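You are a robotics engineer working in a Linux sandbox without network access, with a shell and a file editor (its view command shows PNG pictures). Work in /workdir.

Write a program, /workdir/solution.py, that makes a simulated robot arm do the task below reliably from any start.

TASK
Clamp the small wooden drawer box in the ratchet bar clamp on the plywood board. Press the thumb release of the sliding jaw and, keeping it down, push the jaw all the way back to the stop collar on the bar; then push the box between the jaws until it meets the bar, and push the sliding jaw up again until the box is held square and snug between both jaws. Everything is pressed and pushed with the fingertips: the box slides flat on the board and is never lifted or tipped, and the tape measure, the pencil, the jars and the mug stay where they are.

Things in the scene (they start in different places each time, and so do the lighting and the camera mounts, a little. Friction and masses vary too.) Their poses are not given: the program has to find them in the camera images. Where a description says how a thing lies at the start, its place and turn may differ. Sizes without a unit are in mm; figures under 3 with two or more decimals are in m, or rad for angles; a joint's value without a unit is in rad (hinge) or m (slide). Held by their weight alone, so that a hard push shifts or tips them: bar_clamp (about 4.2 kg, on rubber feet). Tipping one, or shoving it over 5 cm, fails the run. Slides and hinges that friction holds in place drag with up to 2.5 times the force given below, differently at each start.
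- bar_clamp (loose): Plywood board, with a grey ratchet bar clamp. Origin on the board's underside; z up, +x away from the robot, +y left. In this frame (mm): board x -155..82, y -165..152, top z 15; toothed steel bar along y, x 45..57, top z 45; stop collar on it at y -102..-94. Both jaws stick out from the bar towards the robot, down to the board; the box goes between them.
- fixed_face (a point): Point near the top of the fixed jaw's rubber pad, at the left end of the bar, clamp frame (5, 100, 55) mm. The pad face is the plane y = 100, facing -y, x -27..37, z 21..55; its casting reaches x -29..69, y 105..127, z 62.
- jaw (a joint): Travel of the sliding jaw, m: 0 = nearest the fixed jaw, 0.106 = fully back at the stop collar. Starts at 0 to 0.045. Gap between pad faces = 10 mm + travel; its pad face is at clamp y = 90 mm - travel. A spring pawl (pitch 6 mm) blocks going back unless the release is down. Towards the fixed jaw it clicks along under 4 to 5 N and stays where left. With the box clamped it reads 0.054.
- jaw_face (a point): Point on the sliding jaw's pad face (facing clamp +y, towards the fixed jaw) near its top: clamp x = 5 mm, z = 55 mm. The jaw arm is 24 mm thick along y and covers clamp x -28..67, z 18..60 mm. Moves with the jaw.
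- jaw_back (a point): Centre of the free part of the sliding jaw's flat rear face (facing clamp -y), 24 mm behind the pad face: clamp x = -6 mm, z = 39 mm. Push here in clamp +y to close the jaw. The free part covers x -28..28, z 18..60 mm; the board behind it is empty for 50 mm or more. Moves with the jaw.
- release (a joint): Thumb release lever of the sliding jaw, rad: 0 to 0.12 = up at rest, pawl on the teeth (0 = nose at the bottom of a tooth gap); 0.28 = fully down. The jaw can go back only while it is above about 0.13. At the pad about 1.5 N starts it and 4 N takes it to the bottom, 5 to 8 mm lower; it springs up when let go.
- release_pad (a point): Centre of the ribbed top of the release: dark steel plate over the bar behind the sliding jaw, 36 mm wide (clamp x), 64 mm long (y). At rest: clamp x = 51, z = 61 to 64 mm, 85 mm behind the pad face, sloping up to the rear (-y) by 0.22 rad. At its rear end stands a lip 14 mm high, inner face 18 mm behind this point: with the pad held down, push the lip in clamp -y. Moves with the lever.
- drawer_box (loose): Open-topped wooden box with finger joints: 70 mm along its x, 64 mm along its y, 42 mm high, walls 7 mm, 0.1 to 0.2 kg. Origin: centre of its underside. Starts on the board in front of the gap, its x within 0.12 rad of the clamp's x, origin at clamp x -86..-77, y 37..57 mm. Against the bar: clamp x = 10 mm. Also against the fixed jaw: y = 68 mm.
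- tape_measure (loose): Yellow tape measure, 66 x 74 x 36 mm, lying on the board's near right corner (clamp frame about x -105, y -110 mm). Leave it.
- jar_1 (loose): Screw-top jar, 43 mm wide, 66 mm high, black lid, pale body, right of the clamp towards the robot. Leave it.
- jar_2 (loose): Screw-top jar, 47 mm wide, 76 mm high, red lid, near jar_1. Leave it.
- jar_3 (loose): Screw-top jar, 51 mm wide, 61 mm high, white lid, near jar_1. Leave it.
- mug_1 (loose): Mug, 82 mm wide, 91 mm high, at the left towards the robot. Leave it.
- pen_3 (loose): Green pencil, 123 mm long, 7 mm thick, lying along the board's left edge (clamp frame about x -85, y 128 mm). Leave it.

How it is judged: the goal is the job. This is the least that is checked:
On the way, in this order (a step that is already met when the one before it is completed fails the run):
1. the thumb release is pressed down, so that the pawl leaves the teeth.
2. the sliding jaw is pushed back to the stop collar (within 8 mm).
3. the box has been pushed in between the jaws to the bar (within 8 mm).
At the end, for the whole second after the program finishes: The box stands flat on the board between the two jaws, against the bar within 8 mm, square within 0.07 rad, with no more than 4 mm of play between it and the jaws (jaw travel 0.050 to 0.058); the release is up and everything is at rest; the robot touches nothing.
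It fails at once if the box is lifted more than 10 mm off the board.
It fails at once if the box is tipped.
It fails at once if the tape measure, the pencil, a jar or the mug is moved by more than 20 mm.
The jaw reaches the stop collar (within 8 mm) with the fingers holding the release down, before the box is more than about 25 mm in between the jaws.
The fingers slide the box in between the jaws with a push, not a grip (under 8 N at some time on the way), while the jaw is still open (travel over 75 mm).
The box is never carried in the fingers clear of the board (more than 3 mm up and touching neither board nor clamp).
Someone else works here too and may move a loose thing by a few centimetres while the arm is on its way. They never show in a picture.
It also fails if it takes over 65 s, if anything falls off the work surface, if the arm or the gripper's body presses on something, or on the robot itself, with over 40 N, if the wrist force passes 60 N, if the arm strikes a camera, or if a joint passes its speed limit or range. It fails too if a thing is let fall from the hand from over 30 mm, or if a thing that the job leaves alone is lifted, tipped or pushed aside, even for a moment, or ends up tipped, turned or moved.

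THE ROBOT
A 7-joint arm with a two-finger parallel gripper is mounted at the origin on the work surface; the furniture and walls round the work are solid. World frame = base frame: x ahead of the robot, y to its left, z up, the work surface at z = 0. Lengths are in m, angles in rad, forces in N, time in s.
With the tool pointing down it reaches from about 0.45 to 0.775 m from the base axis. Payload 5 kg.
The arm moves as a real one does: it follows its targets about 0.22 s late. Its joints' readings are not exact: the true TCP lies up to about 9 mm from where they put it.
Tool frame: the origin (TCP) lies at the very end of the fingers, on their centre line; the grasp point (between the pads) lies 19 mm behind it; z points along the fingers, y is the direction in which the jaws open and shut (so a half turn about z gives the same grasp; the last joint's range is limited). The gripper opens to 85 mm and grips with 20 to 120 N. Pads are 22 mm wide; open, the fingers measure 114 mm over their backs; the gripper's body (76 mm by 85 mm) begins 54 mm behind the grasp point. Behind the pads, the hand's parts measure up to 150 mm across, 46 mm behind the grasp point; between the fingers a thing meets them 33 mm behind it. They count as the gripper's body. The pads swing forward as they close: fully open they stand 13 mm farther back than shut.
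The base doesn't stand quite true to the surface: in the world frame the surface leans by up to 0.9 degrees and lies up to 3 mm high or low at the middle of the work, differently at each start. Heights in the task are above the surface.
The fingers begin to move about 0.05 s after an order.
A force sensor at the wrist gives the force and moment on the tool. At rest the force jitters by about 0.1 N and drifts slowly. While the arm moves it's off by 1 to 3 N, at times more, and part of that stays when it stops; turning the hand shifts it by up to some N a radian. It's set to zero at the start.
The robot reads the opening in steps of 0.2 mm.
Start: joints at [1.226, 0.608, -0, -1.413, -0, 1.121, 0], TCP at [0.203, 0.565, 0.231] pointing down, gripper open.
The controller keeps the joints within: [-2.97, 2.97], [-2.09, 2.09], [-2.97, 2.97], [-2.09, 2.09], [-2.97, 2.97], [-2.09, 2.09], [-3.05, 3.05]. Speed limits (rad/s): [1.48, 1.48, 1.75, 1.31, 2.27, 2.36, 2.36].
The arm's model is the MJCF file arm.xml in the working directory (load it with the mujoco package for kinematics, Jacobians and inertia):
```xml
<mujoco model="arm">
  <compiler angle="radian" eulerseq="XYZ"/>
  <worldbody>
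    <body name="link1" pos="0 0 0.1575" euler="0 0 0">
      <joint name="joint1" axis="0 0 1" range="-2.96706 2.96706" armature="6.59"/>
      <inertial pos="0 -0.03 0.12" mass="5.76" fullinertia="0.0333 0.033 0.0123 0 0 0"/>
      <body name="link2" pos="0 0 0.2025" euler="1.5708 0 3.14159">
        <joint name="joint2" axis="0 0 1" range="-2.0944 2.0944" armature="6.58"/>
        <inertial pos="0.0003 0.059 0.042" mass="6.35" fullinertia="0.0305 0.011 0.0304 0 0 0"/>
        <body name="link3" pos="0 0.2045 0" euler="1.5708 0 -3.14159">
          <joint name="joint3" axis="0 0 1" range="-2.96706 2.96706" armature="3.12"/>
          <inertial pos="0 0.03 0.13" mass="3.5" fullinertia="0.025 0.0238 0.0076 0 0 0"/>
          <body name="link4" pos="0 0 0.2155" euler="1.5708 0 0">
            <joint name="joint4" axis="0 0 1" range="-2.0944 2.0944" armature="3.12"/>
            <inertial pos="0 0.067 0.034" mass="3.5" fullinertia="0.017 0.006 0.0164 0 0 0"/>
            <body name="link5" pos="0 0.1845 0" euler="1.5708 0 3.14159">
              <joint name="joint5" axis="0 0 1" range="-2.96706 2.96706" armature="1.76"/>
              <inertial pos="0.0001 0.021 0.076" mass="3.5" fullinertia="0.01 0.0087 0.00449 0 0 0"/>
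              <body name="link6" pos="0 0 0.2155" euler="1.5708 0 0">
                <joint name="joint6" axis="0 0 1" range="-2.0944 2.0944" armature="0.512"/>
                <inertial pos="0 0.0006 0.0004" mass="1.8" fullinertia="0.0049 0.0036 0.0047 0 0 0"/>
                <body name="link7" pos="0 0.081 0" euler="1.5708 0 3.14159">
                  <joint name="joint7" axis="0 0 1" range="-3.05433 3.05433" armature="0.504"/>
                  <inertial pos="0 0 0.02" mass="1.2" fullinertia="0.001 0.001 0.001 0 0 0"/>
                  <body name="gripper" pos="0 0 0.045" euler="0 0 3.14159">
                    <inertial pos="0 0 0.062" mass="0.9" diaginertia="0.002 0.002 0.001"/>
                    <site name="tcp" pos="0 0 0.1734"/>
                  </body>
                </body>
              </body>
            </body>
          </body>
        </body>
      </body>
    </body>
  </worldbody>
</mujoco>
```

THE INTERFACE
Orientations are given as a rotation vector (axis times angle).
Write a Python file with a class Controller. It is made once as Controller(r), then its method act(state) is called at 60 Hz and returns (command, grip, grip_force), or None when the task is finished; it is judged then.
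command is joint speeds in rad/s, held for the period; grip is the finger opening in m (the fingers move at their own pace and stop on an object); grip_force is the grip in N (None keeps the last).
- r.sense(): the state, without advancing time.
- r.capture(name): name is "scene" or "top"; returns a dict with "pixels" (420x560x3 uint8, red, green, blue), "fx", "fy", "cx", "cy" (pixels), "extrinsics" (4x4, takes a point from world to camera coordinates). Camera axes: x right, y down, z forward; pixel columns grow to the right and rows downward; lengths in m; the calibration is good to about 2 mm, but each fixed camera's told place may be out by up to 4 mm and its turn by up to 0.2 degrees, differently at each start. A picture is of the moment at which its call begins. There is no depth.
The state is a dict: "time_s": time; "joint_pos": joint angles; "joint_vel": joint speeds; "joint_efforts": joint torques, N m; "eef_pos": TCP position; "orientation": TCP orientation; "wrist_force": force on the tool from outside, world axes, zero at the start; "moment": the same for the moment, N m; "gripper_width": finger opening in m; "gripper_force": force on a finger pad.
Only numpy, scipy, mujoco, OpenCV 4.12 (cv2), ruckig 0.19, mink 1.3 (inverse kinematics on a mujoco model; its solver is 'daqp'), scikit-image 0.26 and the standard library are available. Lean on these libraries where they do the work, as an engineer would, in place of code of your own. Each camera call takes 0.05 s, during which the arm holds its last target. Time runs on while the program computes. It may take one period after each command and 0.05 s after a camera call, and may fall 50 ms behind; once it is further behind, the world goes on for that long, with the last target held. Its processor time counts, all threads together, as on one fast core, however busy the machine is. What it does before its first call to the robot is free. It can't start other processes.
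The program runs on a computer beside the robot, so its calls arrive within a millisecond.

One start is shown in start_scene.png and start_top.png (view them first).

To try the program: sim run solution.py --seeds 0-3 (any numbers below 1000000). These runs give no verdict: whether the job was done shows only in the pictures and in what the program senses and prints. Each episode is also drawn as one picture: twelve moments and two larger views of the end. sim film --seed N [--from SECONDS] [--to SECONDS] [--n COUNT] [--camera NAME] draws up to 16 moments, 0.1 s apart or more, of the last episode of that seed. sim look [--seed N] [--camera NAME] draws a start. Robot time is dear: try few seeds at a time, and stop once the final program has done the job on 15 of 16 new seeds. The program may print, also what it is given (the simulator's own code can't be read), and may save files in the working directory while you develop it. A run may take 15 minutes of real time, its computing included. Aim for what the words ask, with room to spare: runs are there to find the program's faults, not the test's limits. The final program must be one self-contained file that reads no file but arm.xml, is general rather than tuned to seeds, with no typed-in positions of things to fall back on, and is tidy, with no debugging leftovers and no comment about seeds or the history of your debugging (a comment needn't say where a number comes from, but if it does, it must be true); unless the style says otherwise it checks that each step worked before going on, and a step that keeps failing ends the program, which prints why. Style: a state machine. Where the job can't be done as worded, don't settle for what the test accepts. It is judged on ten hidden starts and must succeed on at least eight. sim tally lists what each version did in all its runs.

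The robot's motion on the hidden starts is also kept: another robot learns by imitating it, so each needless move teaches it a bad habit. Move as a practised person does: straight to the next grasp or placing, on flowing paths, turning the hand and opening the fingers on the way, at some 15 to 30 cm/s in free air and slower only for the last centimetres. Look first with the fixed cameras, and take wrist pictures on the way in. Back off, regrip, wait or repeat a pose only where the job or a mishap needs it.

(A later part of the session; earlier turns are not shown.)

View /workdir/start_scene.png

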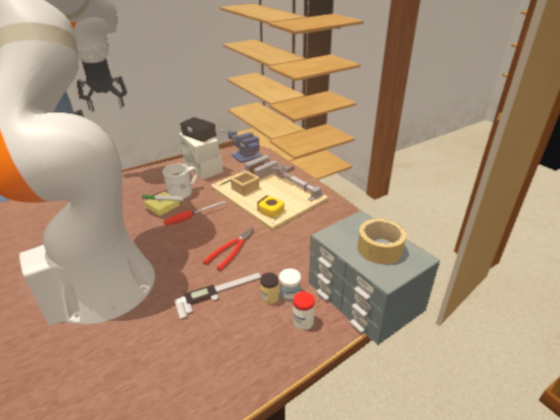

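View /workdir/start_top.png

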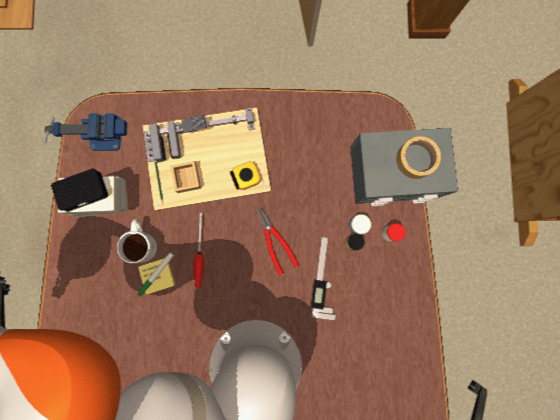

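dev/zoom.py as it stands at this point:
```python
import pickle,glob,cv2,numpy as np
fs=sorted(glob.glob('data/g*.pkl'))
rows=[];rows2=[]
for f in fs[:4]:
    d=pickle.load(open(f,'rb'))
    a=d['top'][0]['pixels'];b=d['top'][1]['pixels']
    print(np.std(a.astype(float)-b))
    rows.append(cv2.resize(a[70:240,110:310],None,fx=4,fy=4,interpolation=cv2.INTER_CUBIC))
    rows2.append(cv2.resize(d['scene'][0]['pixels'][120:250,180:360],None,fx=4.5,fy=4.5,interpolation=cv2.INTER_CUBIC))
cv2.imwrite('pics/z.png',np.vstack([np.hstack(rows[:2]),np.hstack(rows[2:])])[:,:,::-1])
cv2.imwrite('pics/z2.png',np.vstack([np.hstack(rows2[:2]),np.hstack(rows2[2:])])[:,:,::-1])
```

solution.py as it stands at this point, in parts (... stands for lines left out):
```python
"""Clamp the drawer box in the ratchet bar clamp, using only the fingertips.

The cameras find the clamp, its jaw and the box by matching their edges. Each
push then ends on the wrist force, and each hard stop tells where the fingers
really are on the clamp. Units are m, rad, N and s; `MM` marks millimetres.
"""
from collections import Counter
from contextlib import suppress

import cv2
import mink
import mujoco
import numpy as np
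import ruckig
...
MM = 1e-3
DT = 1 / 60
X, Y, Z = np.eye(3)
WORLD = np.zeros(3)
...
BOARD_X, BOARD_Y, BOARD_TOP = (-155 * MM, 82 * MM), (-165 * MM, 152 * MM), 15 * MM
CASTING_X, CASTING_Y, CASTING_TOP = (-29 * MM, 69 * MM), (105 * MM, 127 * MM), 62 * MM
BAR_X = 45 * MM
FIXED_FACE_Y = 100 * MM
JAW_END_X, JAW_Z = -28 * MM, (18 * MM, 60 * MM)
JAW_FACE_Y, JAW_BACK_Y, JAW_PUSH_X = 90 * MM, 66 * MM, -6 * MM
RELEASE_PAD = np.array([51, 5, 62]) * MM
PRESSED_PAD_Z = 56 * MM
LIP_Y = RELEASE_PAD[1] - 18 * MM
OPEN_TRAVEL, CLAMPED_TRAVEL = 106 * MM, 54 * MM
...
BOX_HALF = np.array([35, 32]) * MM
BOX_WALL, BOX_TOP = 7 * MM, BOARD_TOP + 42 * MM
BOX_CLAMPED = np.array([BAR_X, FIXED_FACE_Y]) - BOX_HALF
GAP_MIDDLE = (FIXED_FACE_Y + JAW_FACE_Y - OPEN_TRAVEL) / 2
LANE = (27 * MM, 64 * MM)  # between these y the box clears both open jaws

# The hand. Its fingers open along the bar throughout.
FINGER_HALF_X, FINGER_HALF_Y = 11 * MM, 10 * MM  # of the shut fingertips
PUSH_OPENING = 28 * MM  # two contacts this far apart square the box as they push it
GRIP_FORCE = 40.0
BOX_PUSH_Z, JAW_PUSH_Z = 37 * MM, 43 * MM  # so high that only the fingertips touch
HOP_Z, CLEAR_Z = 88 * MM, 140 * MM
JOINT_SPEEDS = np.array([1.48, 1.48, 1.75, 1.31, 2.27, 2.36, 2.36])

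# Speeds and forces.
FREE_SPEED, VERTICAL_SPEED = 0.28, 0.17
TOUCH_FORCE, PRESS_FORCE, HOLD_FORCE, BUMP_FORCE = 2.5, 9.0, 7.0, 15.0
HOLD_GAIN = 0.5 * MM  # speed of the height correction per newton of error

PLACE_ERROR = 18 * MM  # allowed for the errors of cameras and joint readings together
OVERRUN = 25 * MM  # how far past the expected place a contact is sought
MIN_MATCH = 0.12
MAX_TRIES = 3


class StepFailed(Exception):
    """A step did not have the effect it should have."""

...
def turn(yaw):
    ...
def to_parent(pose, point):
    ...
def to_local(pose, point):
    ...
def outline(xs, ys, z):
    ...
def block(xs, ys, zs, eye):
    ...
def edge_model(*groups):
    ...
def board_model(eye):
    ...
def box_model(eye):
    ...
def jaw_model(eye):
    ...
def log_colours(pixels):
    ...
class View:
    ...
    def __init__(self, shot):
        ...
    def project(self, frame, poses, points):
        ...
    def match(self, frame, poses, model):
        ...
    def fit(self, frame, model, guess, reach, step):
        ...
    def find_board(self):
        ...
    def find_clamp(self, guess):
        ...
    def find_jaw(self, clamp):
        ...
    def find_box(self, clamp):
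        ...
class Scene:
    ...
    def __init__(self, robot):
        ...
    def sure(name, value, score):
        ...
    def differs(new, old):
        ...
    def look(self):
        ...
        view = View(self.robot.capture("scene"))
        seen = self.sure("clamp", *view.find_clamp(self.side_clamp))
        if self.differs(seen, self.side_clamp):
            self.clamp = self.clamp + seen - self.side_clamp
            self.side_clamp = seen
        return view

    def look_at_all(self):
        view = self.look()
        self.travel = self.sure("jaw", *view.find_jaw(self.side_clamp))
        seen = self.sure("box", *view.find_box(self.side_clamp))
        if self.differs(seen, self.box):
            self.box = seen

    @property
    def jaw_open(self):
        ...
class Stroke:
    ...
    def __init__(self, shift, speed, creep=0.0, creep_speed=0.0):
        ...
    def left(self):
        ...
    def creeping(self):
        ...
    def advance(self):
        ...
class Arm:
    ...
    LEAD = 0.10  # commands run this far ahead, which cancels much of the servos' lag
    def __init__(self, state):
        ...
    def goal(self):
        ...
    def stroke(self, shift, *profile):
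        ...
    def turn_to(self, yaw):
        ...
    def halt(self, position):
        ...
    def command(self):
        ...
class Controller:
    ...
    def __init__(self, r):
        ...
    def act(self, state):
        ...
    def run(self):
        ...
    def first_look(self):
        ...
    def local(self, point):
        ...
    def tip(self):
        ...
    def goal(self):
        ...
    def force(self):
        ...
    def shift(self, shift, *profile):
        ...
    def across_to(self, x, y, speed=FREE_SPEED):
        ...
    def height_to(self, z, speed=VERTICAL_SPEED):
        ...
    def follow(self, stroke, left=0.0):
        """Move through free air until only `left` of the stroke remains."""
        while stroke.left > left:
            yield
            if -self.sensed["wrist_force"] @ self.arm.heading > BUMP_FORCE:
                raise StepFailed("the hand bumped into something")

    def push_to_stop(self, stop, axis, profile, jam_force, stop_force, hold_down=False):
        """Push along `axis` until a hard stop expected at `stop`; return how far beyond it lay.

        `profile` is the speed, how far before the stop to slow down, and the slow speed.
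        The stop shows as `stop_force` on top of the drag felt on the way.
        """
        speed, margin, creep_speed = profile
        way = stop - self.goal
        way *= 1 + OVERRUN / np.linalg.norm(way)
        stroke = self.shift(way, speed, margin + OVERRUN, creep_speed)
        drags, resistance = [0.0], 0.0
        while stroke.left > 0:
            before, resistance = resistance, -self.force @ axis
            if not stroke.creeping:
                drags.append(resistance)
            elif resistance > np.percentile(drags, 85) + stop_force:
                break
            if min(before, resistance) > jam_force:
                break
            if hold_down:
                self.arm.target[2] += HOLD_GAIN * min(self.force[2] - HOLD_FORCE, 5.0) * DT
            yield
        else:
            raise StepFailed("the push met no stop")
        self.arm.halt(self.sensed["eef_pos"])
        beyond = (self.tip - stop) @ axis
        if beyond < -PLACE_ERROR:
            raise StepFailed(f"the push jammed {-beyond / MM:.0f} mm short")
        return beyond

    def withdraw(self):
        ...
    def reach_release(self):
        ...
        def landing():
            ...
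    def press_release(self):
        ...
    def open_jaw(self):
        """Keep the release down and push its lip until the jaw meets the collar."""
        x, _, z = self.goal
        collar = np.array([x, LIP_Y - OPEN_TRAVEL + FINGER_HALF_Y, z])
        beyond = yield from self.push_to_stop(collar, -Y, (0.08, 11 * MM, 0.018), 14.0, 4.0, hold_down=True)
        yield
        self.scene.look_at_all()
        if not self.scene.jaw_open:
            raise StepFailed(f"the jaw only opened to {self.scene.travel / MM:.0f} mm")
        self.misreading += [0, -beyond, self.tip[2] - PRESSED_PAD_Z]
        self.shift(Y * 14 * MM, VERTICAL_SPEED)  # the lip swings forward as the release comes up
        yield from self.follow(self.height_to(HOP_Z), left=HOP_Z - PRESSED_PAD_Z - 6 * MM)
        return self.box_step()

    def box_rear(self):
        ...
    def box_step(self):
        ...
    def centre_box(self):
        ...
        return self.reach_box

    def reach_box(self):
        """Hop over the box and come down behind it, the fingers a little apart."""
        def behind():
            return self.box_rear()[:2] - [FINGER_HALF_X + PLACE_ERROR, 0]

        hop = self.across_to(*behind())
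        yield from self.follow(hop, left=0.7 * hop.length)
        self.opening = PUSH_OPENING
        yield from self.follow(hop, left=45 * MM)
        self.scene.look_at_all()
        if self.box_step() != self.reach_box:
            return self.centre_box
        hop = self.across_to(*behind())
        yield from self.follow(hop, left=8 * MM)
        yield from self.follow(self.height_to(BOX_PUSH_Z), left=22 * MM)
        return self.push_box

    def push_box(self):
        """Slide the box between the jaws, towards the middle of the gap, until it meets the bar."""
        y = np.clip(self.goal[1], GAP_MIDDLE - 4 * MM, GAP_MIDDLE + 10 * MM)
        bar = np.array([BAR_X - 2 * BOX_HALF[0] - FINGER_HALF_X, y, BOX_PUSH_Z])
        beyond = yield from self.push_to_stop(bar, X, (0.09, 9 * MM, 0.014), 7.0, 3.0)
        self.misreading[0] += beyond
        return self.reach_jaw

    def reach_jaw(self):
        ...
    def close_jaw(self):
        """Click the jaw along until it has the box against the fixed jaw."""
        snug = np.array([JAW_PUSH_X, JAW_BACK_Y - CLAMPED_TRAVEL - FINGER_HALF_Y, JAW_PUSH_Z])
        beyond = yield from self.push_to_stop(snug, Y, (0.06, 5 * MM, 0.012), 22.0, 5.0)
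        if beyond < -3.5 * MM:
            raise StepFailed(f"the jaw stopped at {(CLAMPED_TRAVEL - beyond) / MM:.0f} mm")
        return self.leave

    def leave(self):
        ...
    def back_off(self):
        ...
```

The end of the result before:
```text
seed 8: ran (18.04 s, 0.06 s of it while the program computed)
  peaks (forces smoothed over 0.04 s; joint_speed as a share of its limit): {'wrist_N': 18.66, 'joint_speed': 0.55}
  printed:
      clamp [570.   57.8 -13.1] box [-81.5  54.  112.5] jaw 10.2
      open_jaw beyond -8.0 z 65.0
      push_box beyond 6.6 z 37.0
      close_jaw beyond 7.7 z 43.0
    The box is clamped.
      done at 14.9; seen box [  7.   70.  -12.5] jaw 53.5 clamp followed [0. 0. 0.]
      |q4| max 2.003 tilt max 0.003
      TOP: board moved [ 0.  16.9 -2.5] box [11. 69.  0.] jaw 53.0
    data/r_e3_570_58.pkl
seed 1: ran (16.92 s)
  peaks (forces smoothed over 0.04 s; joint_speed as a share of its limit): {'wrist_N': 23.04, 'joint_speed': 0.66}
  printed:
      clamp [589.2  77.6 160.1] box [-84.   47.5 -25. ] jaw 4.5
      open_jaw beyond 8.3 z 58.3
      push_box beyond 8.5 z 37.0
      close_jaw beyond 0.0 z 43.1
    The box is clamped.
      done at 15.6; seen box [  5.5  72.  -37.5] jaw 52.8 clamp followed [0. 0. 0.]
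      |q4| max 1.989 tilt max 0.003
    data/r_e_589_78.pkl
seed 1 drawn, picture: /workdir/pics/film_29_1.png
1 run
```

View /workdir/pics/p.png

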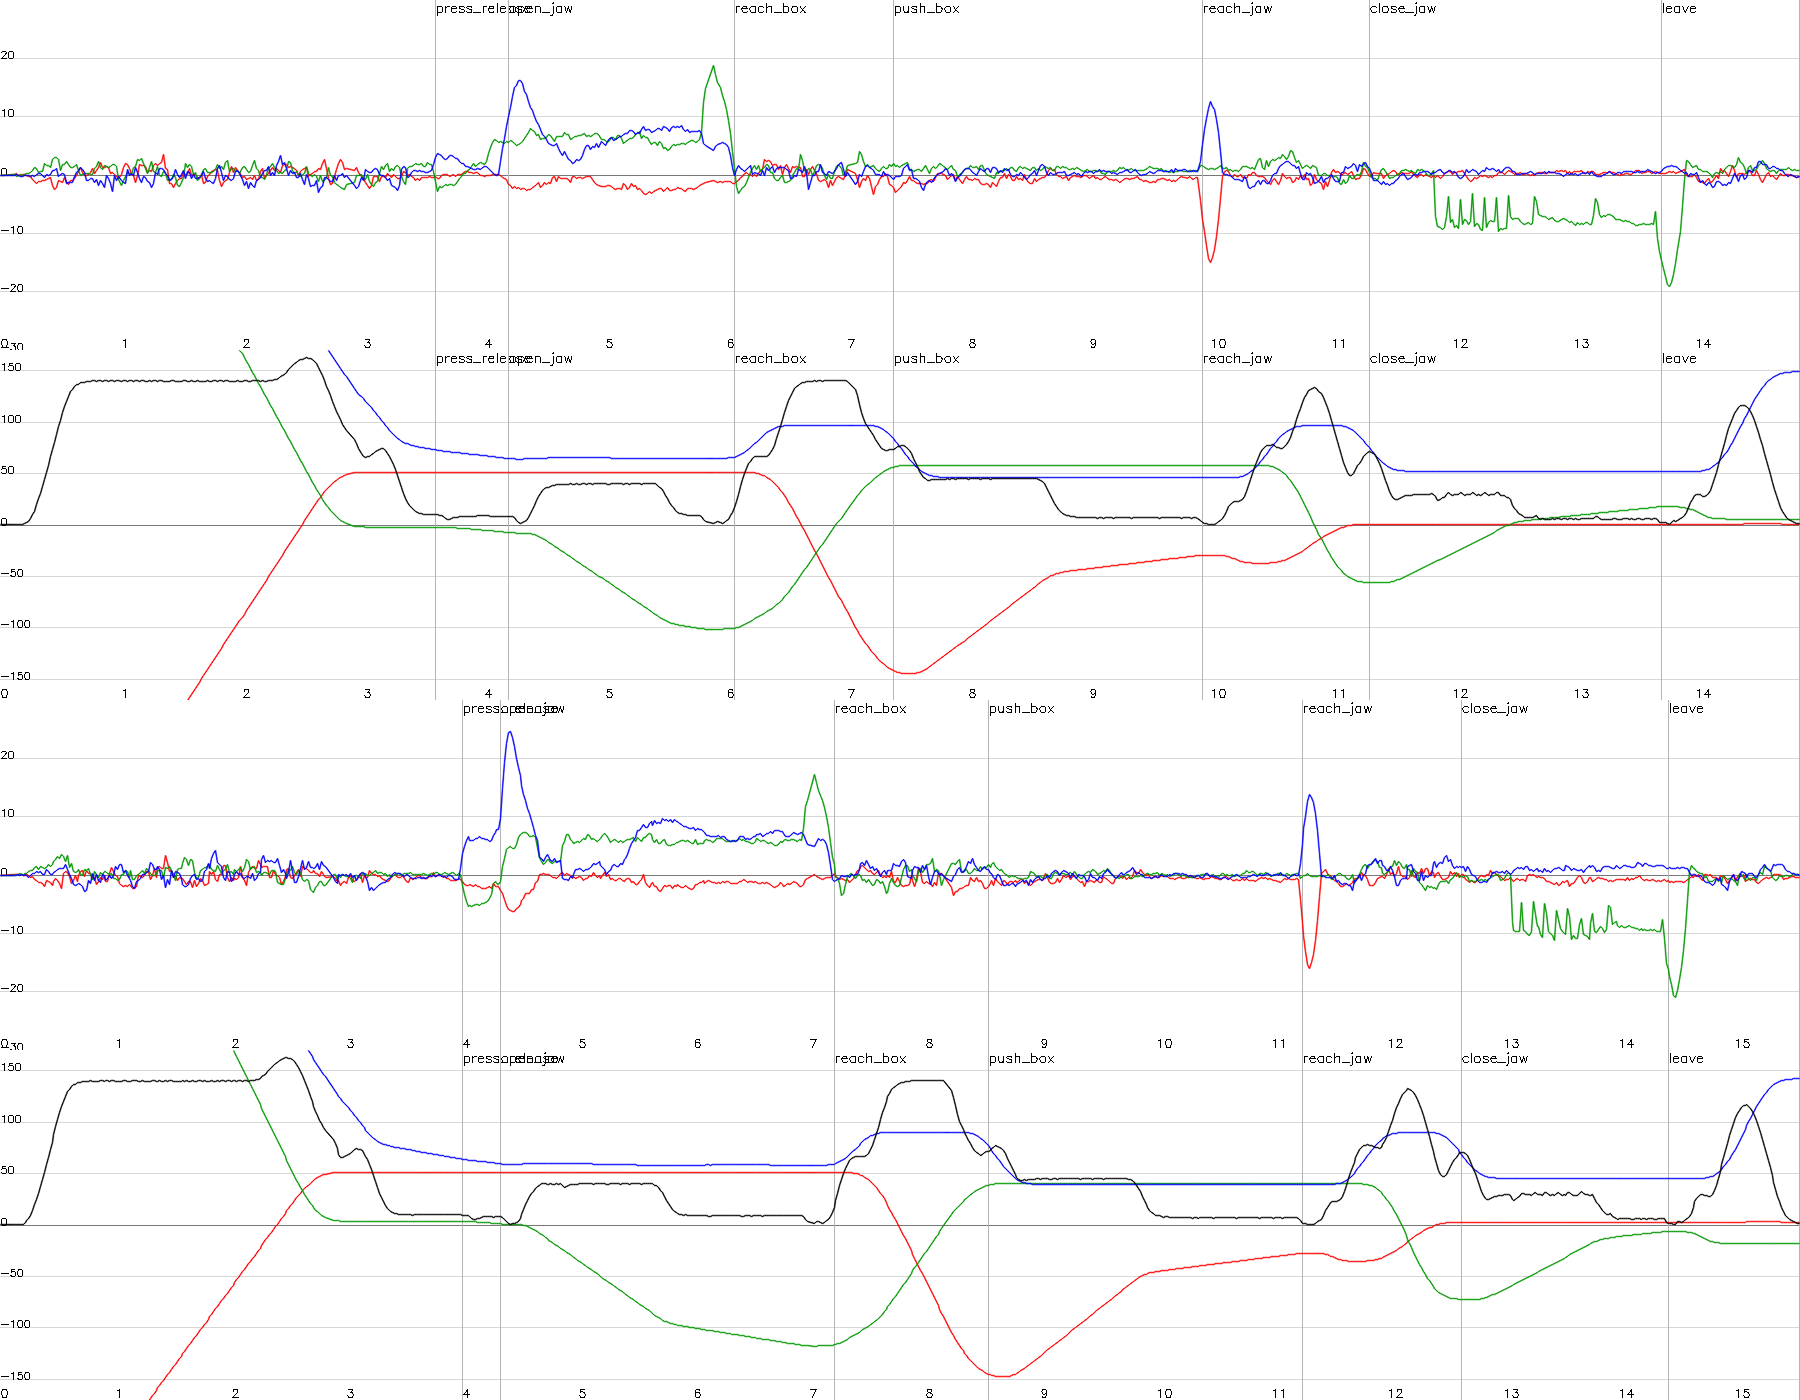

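```bash
cd /workdir; python3 - <<'E'
s=open('solution.py').read()
def rep(a,b):
    global s
    assert s.count(a)==1,a
    s=s.replace(a,b)
rep('''        beyond = yield from self.push_to_stop(collar, -Y, (0.08, 11 * MM, 0.018), 14.0, 4.0, hold_down=True)
        yield
''','''        beyond = yield from self.push_to_stop(collar, -Y, OPENING, hold_down=True)
        yield  # the halt goes out before the camera call holds the arm
''')
rep("(bar, X, (0.09, 9 * MM, 0.014), 7.0, 3.0)","(bar, X, SLIDING)")
rep("(snug, Y, (0.06, 5 * MM, 0.012), 22.0, 5.0)","(snug, Y, CLOSING)")
rep('''axis, profile, jam_force, stop_force, hold_down=False):
        """Push along `axis` until a hard stop expected at `stop`; return how far beyond it lay.

        `profile` is the speed, how far before the stop to slow down, and the slow speed.
        The stop shows as `stop_force` on top of the drag felt on the way.
        """
        speed, margin, creep_speed = profile
''','''axis, push, hold_down=False):
        """Push along `axis` until a hard stop expected at `stop`; return how far beyond it lay."""
''')
rep("self.shift(way, speed, margin + OVERRUN, creep_speed)","self.shift(way, push.speed, push.margin + OVERRUN, push.creep_speed)")
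rep("85) + stop_force","85) + push.stop_force")
rep("> jam_force","> push.jam_force")
rep('''
PLACE_ERROR =''','''
# A push slows to its creep speed `margin` before its stop, which shows as `stop_force` on top
# of the drag felt on the way. More than `jam_force` ends it anywhere.
Push = namedtuple("Push", "speed margin creep_speed stop_force jam_force")
OPENING = Push(0.08, 11 * MM, 0.018, 4.0, 14.0)
SLIDING = Push(0.09, 9 * MM, 0.014, 3.0, 7.0)
CLOSING = Push(0.06, 5 * MM, 0.012, 5.0, 22.0)

PLACE_ERROR =''')
rep("import Counter","import Counter, namedtuple")
s=s.replace("PUSH_OPENING","FINGER_SPREAD")
rep("MIN_MATCH = 0.12","MIN_MATCH = 0.12  # a lower edge score means the thing was not seen")
rep('''    def look_at_all(self):
''','''    def look_at_all(self):
        """Take a picture and follow the clamp, the jaw and the box."""
''')
rep('''        hop = self.across_to(*behind())
        yield from self.follow(hop, left=8 * MM)''','''        yield from self.follow(self.across_to(*behind()), left=8 * MM)''')
open('solution.py','w').write(s)
E
sed -n '1,70p;285,600p' solution.py; sim run solution.py --seeds 100-107
```

```text
"""Clamp the drawer box in the ratchet bar clamp, using only the fingertips.

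The cameras find the clamp, its jaw and the box by matching their edges. Each
push then ends on the wrist force, and each hard stop tells where the fingers
really are on the clamp. Units are m, rad, N and s; `MM` marks millimetres.
"""
from collections import Counter, namedtuple
from contextlib import suppress

import cv2
import mink
import mujoco
import numpy as np
import ruckig

cv2.setNumThreads(1)

MM = 1e-3
DT = 1 / 60
X, Y, Z = np.eye(3)
WORLD = np.zeros(3)

# The clamp, in its own frame. The sliding jaw's figures are for zero travel.
BOARD_X, BOARD_Y, BOARD_TOP = (-155 * MM, 82 * MM), (-165 * MM, 152 * MM), 15 * MM
CASTING_X, CASTING_Y, CASTING_TOP = (-29 * MM, 69 * MM), (105 * MM, 127 * MM), 62 * MM
BAR_X = 45 * MM
FIXED_FACE_Y = 100 * MM
JAW_END_X, JAW_Z = -28 * MM, (18 * MM, 60 * MM)
JAW_FACE_Y, JAW_BACK_Y, JAW_PUSH_X = 90 * MM, 66 * MM, -6 * MM
RELEASE_PAD = np.array([51, 5, 62]) * MM
PRESSED_PAD_Z = 56 * MM
LIP_Y = RELEASE_PAD[1] - 18 * MM
OPEN_TRAVEL, CLAMPED_TRAVEL = 106 * MM, 54 * MM

# The box.
BOX_HALF = np.array([35, 32]) * MM
BOX_WALL, BOX_TOP = 7 * MM, BOARD_TOP + 42 * MM
BOX_CLAMPED = np.array([BAR_X, FIXED_FACE_Y]) - BOX_HALF
GAP_MIDDLE = (FIXED_FACE_Y + JAW_FACE_Y - OPEN_TRAVEL) / 2
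LANE = (27 * MM, 64 * MM)  # between these y the box clears both open jaws

# The hand. Its fingers open along the bar throughout.
FINGER_HALF_X, FINGER_HALF_Y = 11 * MM, 10 * MM  # of the shut fingertips
FINGER_SPREAD = 28 * MM  # two contacts this far apart square the box as they push it
GRIP_FORCE = 40.0
BOX_PUSH_Z, JAW_PUSH_Z = 37 * MM, 43 * MM  # so high that only the fingertips touch
HOP_Z, CLEAR_Z = 88 * MM, 140 * MM
JOINT_SPEEDS = np.array([1.48, 1.48, 1.75, 1.31, 2.27, 2.36, 2.36])

# Speeds and forces.
FREE_SPEED, VERTICAL_SPEED = 0.28, 0.17
TOUCH_FORCE, PRESS_FORCE, HOLD_FORCE, BUMP_FORCE = 2.5, 9.0, 7.0, 15.0
HOLD_GAIN = 0.5 * MM  # speed of the height correction per newton of error

# A push slows to its creep speed `margin` before its stop, which shows as `stop_force` on top
# of the drag felt on the way. More than `jam_force` ends it anywhere.
Push = namedtuple("Push", "speed margin creep_speed stop_force jam_force")
OPENING = Push(0.08, 11 * MM, 0.018, 4.0, 14.0)
SLIDING = Push(0.09, 9 * MM, 0.014, 3.0, 7.0)
CLOSING = Push(0.06, 5 * MM, 0.012, 5.0, 22.0)

PLACE_ERROR = 18 * MM  # allowed for the errors of cameras and joint readings together
OVERRUN = 25 * MM  # how far past the expected place a contact is sought
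MIN_MATCH = 0.12  # a lower edge score means the thing was not seen
MAX_TRIES = 3


class StepFailed(Exception):
    """A step did not have the effect it should have."""

        return self.travel > OPEN_TRAVEL - 8 * MM


# ------------------------------------------------------------------ motion

class Stroke:
    """A straight, jerk-limited displacement. Its last `creep` goes at `creep_speed`."""

    def __init__(self, shift, speed, creep=0.0, creep_speed=0.0):
        self.length = max(np.linalg.norm(shift), 1e-9)
        self.direction = np.asarray(shift) / self.length
        self.creep_speed = creep_speed
        move, self.profile = ruckig.InputParameter(1), ruckig.Trajectory(1)
        move.target_position, move.target_velocity = [max(self.length - creep, 2 * MM)], [creep_speed]
        move.max_velocity, move.max_acceleration, move.max_jerk = [speed], [0.9], [7.0]
        ruckig.Ruckig(1).calculate(move, self.profile)
        self.time = self.done = 0.0

    @property
    def left(self):
        return self.length - self.done

    @property
    def creeping(self):
        return self.time > self.profile.duration

    def advance(self):
        """The displacement of the next period."""
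        self.time += DT
        beyond = max(0.0, self.time - self.profile.duration)
        done = self.profile.at_time(self.time - beyond)[0][0] + beyond * self.creep_speed
        before, self.done = self.done, self.length if done > self.length - 1e-6 else done
        return self.direction * (self.done - before)


class Arm:
    """Moves the fingertips, pointing down, by strokes that overlap into one flowing path."""

    LEAD = 0.10  # commands run this far ahead, which cancels much of the servos' lag

    def __init__(self, state):
        model = mujoco.MjModel.from_xml_path("arm.xml")
        self.joints = mink.Configuration(model, np.array(state["joint_pos"]))
        # Position outweighs tilt: near the base, where the elbow runs out, the hand leans a little.
        self.tip = mink.FrameTask("tcp", "site", position_cost=10.0, orientation_cost=0.5)
        self.elbow = mink.PostureTask(model, cost=[0, 0, 0.5, 0, 0, 0, 0])
        self.elbow.set_target_from_configuration(self.joints)
        speeds = {model.joint(i).name: 0.75 * speed for i, speed in enumerate(JOINT_SPEEDS)}
        self.limits = [mink.ConfigurationLimit(model, gain=0.15, min_distance_from_limits=0.06),
                       mink.VelocityLimit(model, speeds)]
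        start = self.joints.get_transform_frame_to_world("tcp", "site")
        self.target = start.translation().copy()
        self.yaw = np.arctan2(*start.rotation().as_matrix()[[1, 0], 0])
        self.heading = np.zeros(3)
        self.strokes = []
        self.turn_to(self.yaw)

    @property
    def goal(self):
        """Where the strokes under way will end."""
        return self.target + sum(stroke.direction * stroke.left for stroke in self.strokes)

    def stroke(self, shift, *profile):
        self.strokes.append(Stroke(shift, *profile))
        return self.strokes[-1]

    def turn_to(self, yaw):
        self.twist = Stroke([yaw - self.yaw], 0.7)

    def halt(self, position):
        """Drop all strokes, and with them the target's lead over the measured `position`."""
        self.strokes = []
        self.target = self.target - self.heading * ((self.target - position) @ self.heading)

    def command(self):
        step = sum((stroke.advance() for stroke in self.strokes), np.zeros(3))
        self.strokes = [stroke for stroke in self.strokes if stroke.left > 0]
        self.target = self.target + step
        if step.any():
            self.heading = step / np.linalg.norm(step)
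        self.yaw += self.twist.advance()[0]
        rotation = mink.SO3.from_matrix(turn(self.yaw) @ np.diag([1.0, -1.0, -1.0]))
        ahead = self.target + step * self.LEAD / DT
        self.tip.set_target(mink.SE3.from_rotation_and_translation(rotation, ahead))
        speeds = mink.solve_ik(self.joints, [self.tip, self.elbow], DT, "daqp", 1e-6, limits=self.limits)
        self.joints.integrate_inplace(speeds, DT)
        return speeds


# ----------------------------------------------------------- state machine

class Controller:
    """Each state is a generator that yields once a period and returns the next state.

    reach_release -> press_release -> open_jaw -> [centre_box] -> reach_box ->
    push_box -> reach_jaw -> close_jaw -> leave

    A state that raises StepFailed leads to back_off, which looks and resumes.
    Points are those of the true fingertips in the clamp frame.
    """

    def __init__(self, r):
        self.robot = r
        self.sensed = r.sense()
        self.arm = Arm(self.sensed)
        self.scene = None
        self.opening = 0.0
        self.misreading = np.zeros(3)  # read minus true fingertip place, learnt at hard stops
        self.failures = Counter()
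        self.state = self.reach_release
        self.periods = self.run()

    def act(self, state):
        self.sensed = state
        for _ in self.periods:
            return self.arm.command(), self.opening, GRIP_FORCE
        return None

    def run(self):
        try:
            self.scene = self.first_look()
        except StepFailed as reason:
            print(f"Giving up: {reason}.")
            return
        while self.state:
            try:
                self.state = yield from self.state()
            except StepFailed as reason:
                name = self.state.__name__
                self.failures[name] += 1
                self.arm.halt(self.sensed["eef_pos"])
                if self.failures[name] == MAX_TRIES:
                    print(f"Giving up: {name} failed {MAX_TRIES} times, last because {reason}.")
                    yield from self.withdraw()
                    return
                print(f"{name}: {reason}; trying again.")
                self.state = self.back_off
        print("The box is clamped.")

    def first_look(self):
        for _ in range(MAX_TRIES - 1):
            with suppress(StepFailed):
                return Scene(self.robot)
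        return Scene(self.robot)

    # Sensing and moving in the clamp frame.

    def local(self, point):
        return to_local(self.scene.clamp, point) - self.misreading

    @property
    def tip(self):
        return self.local(self.sensed["eef_pos"])

    @property
    def goal(self):
        return self.local(self.arm.goal)

    @property
    def force(self):
        return self.sensed["wrist_force"] @ turn(self.scene.clamp[2])

    def shift(self, shift, *profile):
        """Start a stroke on top of those under way."""
        return self.arm.stroke(turn(self.scene.clamp[2]) @ shift, *profile)

    def across_to(self, x, y, speed=FREE_SPEED):
        return self.shift(([x, y, 0] - self.goal) * [1, 1, 0], speed)

    def height_to(self, z, speed=VERTICAL_SPEED):
        return self.shift(Z * (z - self.goal[2]), speed)

    def follow(self, stroke, left=0.0):
        """Move through free air until only `left` of the stroke remains."""
        while stroke.left > left:
            yield
            if -self.sensed["wrist_force"] @ self.arm.heading > BUMP_FORCE:
                raise StepFailed("the hand bumped into something")

    def push_to_stop(self, stop, axis, push, hold_down=False):
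        """Push along `axis` until a hard stop expected at `stop`; return how far beyond it lay."""
        way = stop - self.goal
        way *= 1 + OVERRUN / np.linalg.norm(way)
        stroke = self.shift(way, push.speed, push.margin + OVERRUN, push.creep_speed)
        drags, resistance = [0.0], 0.0
        while stroke.left > 0:
            before, resistance = resistance, -self.force @ axis
            if not stroke.creeping:
                drags.append(resistance)
            elif resistance > np.percentile(drags, 85) + push.stop_force:
                break
            if min(before, resistance) > push.jam_force:
                break
            if hold_down:
                self.arm.target[2] += HOLD_GAIN * min(self.force[2] - HOLD_FORCE, 5.0) * DT
            yield
        else:
            raise StepFailed("the push met no stop")
        self.arm.halt(self.sensed["eef_pos"])
        beyond = (self.tip - stop) @ axis
        if beyond < -PLACE_ERROR:
            raise StepFailed(f"the push jammed {-beyond / MM:.0f} mm short")
        return beyond

    def withdraw(self):
        """Come away from whatever the fingers were pushing, and rise clear."""
        away = self.arm.stroke(-self.arm.heading * [1, 1, 0] * 12 * MM, VERTICAL_SPEED)
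        while away.left > 8 * MM:
            yield
        self.height_to(max(CLEAR_Z, self.goal[2]), FREE_SPEED)
        while self.arm.strokes:
            yield
        for _ in range(10):  # the arm is still catching up
            yield

    # The states.

    def reach_release(self):
        """Swing over the release and come down until the fingertips touch its pad."""
        def landing():
            # A retry lands farther from the lip, in case the fingers came down on it.
            retries = self.failures["press_release"] + self.failures["open_jaw"]
            return RELEASE_PAD + Y * ((3 + 6 * retries) * MM - self.scene.travel)

        self.opening = 0.0
        self.arm.turn_to(self.scene.clamp[2])
        drop = self.goal[2] - RELEASE_PAD[2]
        yield from self.follow(self.across_to(*landing()[:2]), left=drop)
        margin = 14 * MM
        descent = self.shift(-Z * (drop + OVERRUN), VERTICAL_SPEED, margin + OVERRUN, 0.02)
        yield from self.follow(descent, left=OVERRUN + 65 * MM)
        self.scene.look()
        self.across_to(*landing()[:2])
        yield from self.follow(descent, left=OVERRUN + margin - 2 * MM)
        while self.force[2] < TOUCH_FORCE:
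            if descent.left == 0:
                raise StepFailed("the fingers missed the release")
            yield
        return self.press_release

    def press_release(self):
        """Press down and back, the way the pad swings, until the lever bottoms."""
        self.arm.strokes = []
        self.shift(-Y * 8 * MM, 0.012)
        stroke = self.shift(-Z * OVERRUN, 0.014)
        while self.force[2] < PRESS_FORCE:
            if stroke.left == 0:
                raise StepFailed("the release did not bottom")
            yield
        self.arm.halt(self.sensed["eef_pos"])
        return self.open_jaw

    def open_jaw(self):
        """Keep the release down and push its lip until the jaw meets the collar."""
        x, _, z = self.goal
        collar = np.array([x, LIP_Y - OPEN_TRAVEL + FINGER_HALF_Y, z])
        beyond = yield from self.push_to_stop(collar, -Y, OPENING, hold_down=True)
        yield  # the halt goes out before the camera call holds the arm
        self.scene.look_at_all()
        if not self.scene.jaw_open:
            raise StepFailed(f"the jaw only opened to {self.scene.travel / MM:.0f} mm")
        self.misreading += [0, -beyond, self.tip[2] - PRESSED_PAD_Z]
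        self.shift(Y * 14 * MM, VERTICAL_SPEED)  # the lip swings forward as the release comes up
        yield from self.follow(self.height_to(HOP_Z), left=HOP_Z - PRESSED_PAD_Z - 6 * MM)
        return self.box_step()

    def box_rear(self):
        """The middle of the box's wall that faces the robot."""
        return to_parent(self.scene.box, [-BOX_HALF[0], 0, BOX_PUSH_Z])

    def box_step(self):
        """The state that gets the box in from where it stands."""
        entered = self.scene.box[0] + BOX_HALF[0] > JAW_END_X + 8 * MM
        in_lane = LANE[0] < self.box_rear()[1] < LANE[1]
        return self.reach_box if entered or in_lane else self.centre_box

    def centre_box(self):
        """Slide a box that is out of line with the gap sideways, by its wall from inside."""
        x, y, _ = self.scene.box
        self.opening = 0.0
        yield from self.follow(self.across_to(x, y), left=15 * MM)
        yield from self.follow(self.height_to(JAW_PUSH_Z, 0.05), left=2 * MM)
        play = np.sign(GAP_MIDDLE - y) * (BOX_HALF[1] - BOX_WALL - FINGER_HALF_Y)
        yield from self.follow(self.across_to(x, GAP_MIDDLE + play, 0.06))
        self.across_to(x, GAP_MIDDLE)
        yield from self.follow(self.height_to(HOP_Z))
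        self.scene.look_at_all()
        if self.box_step() != self.reach_box:
            raise StepFailed("the box is still out of line")
        return self.reach_box

    def reach_box(self):
        """Hop over the box and come down behind it, the fingers a little apart."""
        def behind():
            return self.box_rear()[:2] - [FINGER_HALF_X + PLACE_ERROR, 0]

        hop = self.across_to(*behind())
        yield from self.follow(hop, left=0.7 * hop.length)
        self.opening = FINGER_SPREAD
        yield from self.follow(hop, left=45 * MM)
        self.scene.look_at_all()
        if self.box_step() != self.reach_box:
            return self.centre_box
        yield from self.follow(self.across_to(*behind()), left=8 * MM)
        yield from self.follow(self.height_to(BOX_PUSH_Z), left=22 * MM)
        return self.push_box

    def push_box(self):
        """Slide the box between the jaws, towards the middle of the gap, until it meets the bar."""
        y = np.clip(self.goal[1], GAP_MIDDLE - 4 * MM, GAP_MIDDLE + 10 * MM)
        bar = np.array([BAR_X - 2 * BOX_HALF[0] - FINGER_HALF_X, y, BOX_PUSH_Z])
        beyond = yield from self.push_to_stop(bar, X, SLIDING)
        self.misreading[0] += beyond
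        return self.reach_jaw

    def reach_jaw(self):
seed 100: ran (16.42 s)
  peaks (forces smoothed over 0.04 s; joint_speed as a share of its limit): {'wrist_N': 19.91, 'joint_speed': 0.63}
  printed:
    The box is clamped.
seed 101: ran (16.15 s)
  peaks (forces smoothed over 0.04 s; joint_speed as a share of its limit): {'wrist_N': 22.47, 'joint_speed': 0.63}
  printed:
    The box is clamped.
seed 102: ran (16.42 s)
  peaks (forces smoothed over 0.04 s; joint_speed as a share of its limit): {'wrist_N': 23.07, 'joint_speed': 0.75}
  printed:
    The box is clamped.
seed 103: ran (16.5 s)
  peaks (forces smoothed over 0.04 s; joint_speed as a share of its limit): {'wrist_N': 21.99, 'joint_speed': 0.62}
  printed:
    The box is clamped.
seed 104: ran (16.73 s)
  peaks (forces smoothed over 0.04 s; joint_speed as a share of its limit): {'wrist_N': 21.48, 'joint_speed': 0.68}
  printed:
    The box is clamped.
seed 105: ran (16.37 s)
  peaks (forces smoothed over 0.04 s; joint_speed as a share of its limit): {'wrist_N': 22.69, 'joint_speed': 0.73}
  printed:
    The box is clamped.
seed 106: ran (16.02 s)
  peaks (forces smoothed over 0.04 s; joint_speed as a share of its limit): {'wrist_N': 20.84, 'joint_speed': 0.56}
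  printed:
    The box is clamped.
seed 107: ran (16.47 s)
  peaks (forces smoothed over 0.04 s; joint_speed as a share of its limit): {'wrist_N': 23.33, 'joint_speed': 0.71}
  printed:
    The box is clamped.
seed 100 drawn, picture: /workdir/pics/film_37_100.png
seed 101 drawn, picture: /workdir/pics/film_37_101.png
seed 102 drawn, picture: /workdir/pics/film_37_102.png
seed 103 drawn, picture: /workdir/pics/film_37_103.png
seed 104 drawn, picture: /workdir/pics/film_37_104.png
seed 105 drawn, picture: /workdir/pics/film_37_105.png
seed 106 drawn, picture: /workdir/pics/film_37_106.png
seed 107 drawn, picture: /workdir/pics/film_37_107.png
8 run
```

```bash
cd /workdir; sim run solution.py --seeds 108-115 | grep -v drawn; python3 - <<'E'
import cv2,glob,numpy as np
ims=[]
for s in range(100,116):
    a=cv2.imread(glob.glob('pics/film_*_%d.png'%s)[-1])[675:,600:][140:300,180:420]
    a=cv2.resize(a,None,fx=2,fy=2,interpolation=cv2.INTER_CUBIC);cv2.putText(a,str(s),(5,20),0,.7,(0,255,255),2);ims.append(a)
cv2.imwrite('pics/z.png',np.vstack([np.hstack(ims[i:i+4]) for i in range(0,16,4)]))
E
sim tally
```

View /workdir/pics/z.png

```text
seed 108: ran (15.75 s)
  peaks (forces smoothed over 0.04 s; joint_speed as a share of its limit): {'wrist_N': 19.76, 'joint_speed': 0.57}
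  printed:
    The box is clamped.
seed 109: ran (15.97 s)
  peaks (forces smoothed over 0.04 s; joint_speed as a share of its limit): {'wrist_N': 18.79, 'joint_speed': 0.55}
  printed:
    The box is clamped.
seed 110: ran (16.37 s)
  peaks (forces smoothed over 0.04 s; joint_speed as a share of its limit): {'wrist_N': 21.79, 'joint_speed': 0.57}
  printed:
    The box is clamped.
seed 111: ran (16.65 s)
  peaks (forces smoothed over 0.04 s; joint_speed as a share of its limit): {'wrist_N': 21.72, 'joint_speed': 0.63}
  printed:
    The box is clamped.
seed 112: ran (16.18 s)
  peaks (forces smoothed over 0.04 s; joint_speed as a share of its limit): {'wrist_N': 21.35, 'joint_speed': 0.57}
  printed:
    The box is clamped.
seed 113: ran (16.27 s)
  peaks (forces smoothed over 0.04 s; joint_speed as a share of its limit): {'wrist_N': 21.66, 'joint_speed': 0.62}
  printed:
    The box is clamped.
seed 114: ran (16.68 s)
  peaks (forces smoothed over 0.04 s; joint_speed as a share of its limit): {'wrist_N': 21.32, 'joint_speed': 0.61}
  printed:
    The box is clamped.
seed 115: ran (16.67 s)
  peaks (forces smoothed over 0.04 s; joint_speed as a share of its limit): {'wrist_N': 20.15, 'joint_speed': 0.72}
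  printed:
    The box is clamped.
8 run
versions 1-1: 12 runs
version 2, dev/step.py: 1 runs, on seeds 0; peak wrist force 2 N, highest fall 0 mm, largest shift of a thing to be left alone 0 mm
version 3, dev/try.py: 1 runs, on seeds 0; peak wrist force 70 N, highest fall 0 mm, largest shift of a thing to be left alone 15 mm
version 4, dev/try.py: 1 runs, on seeds 0; peak wrist force 24 N, highest fall 0 mm, largest shift of a thing to be left alone 12 mm
version 5, dev/try.py: 4 runs, on seeds 1-4; peak wrist force 26 N, highest fall 0 mm, largest shift of a thing to be left alone 0 mm
version 6, dev/try.py: 4 runs, on seeds 5-8; peak wrist force 24 N, highest fall 0 mm, largest shift of a thing to be left alone 0 mm
version 7, dev/try.py: 1 runs, on seeds 5; peak wrist force 22 N, highest fall 0 mm, largest shift of a thing to be left alone 0 mm
version 8, dev/try.py: 1 runs, on seeds 6; peak wrist force 20 N, highest fall 0 mm, largest shift of a thing to be left alone 0 mm
version 9, dev/try.py: 1 runs, on seeds 8; peak wrist force 77 N, highest fall 0 mm, largest shift of a thing to be left alone 0 mm
version 10, dev/try.py: 1 runs, on seeds 1; peak wrist force 18 N, highest fall 0 mm, largest shift of a thing to be left alone 0 mm
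version 11, dev/try.py: 1 runs, on seeds 8; peak wrist force 19 N, highest fall 0 mm, largest shift of a thing to be left alone 0 mm
version 12, dev/try.py: 1 runs, on seeds 1; peak wrist force 23 N, highest fall 0 mm, largest shift of a thing to be left alone 0 mm
version 13, solution.py as it stands: 16 runs, on seeds 100-115; peak wrist force 23 N, highest fall 0 mm, largest shift of a thing to be left alone 1 mm
```

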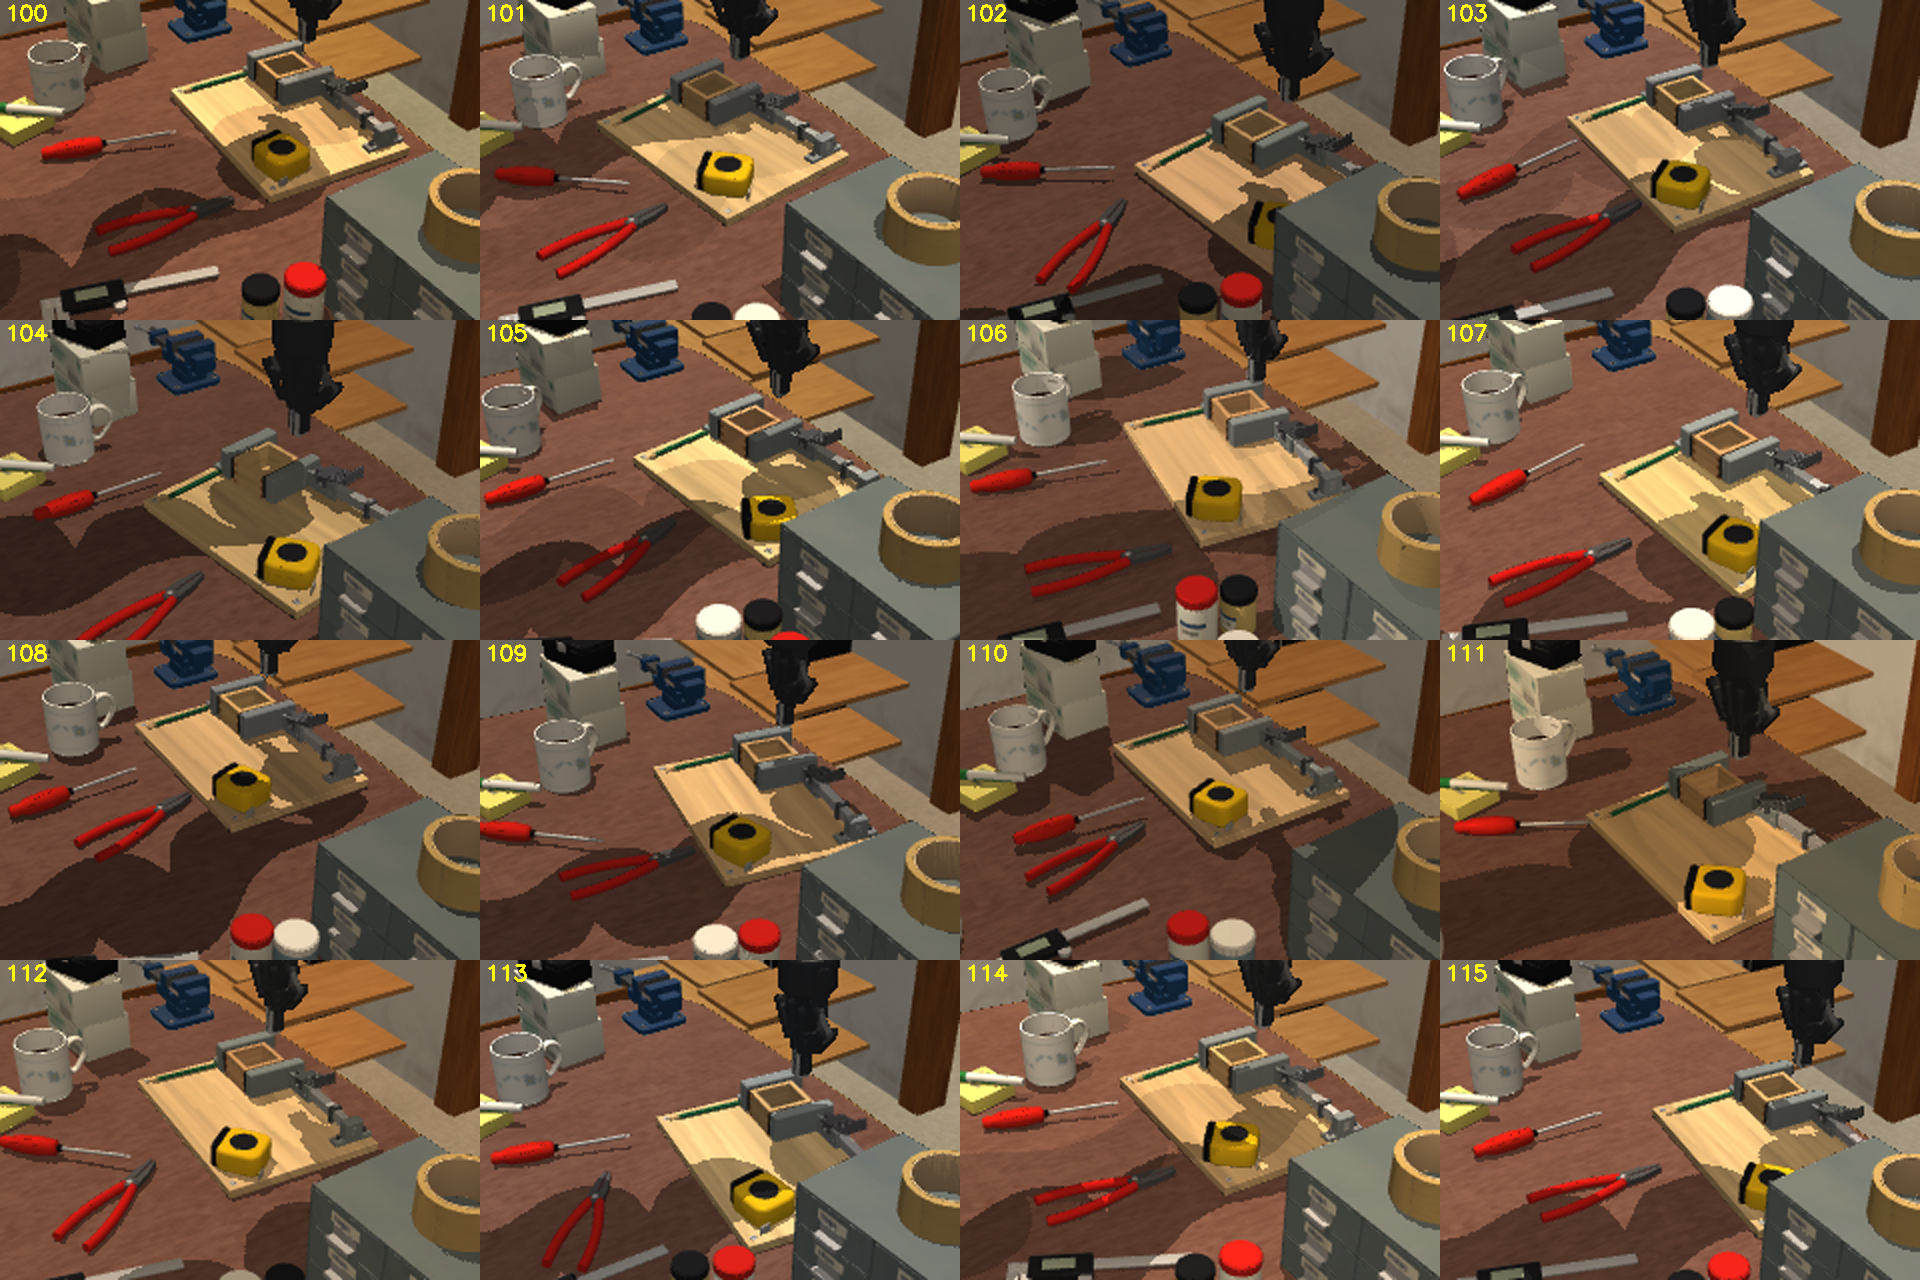

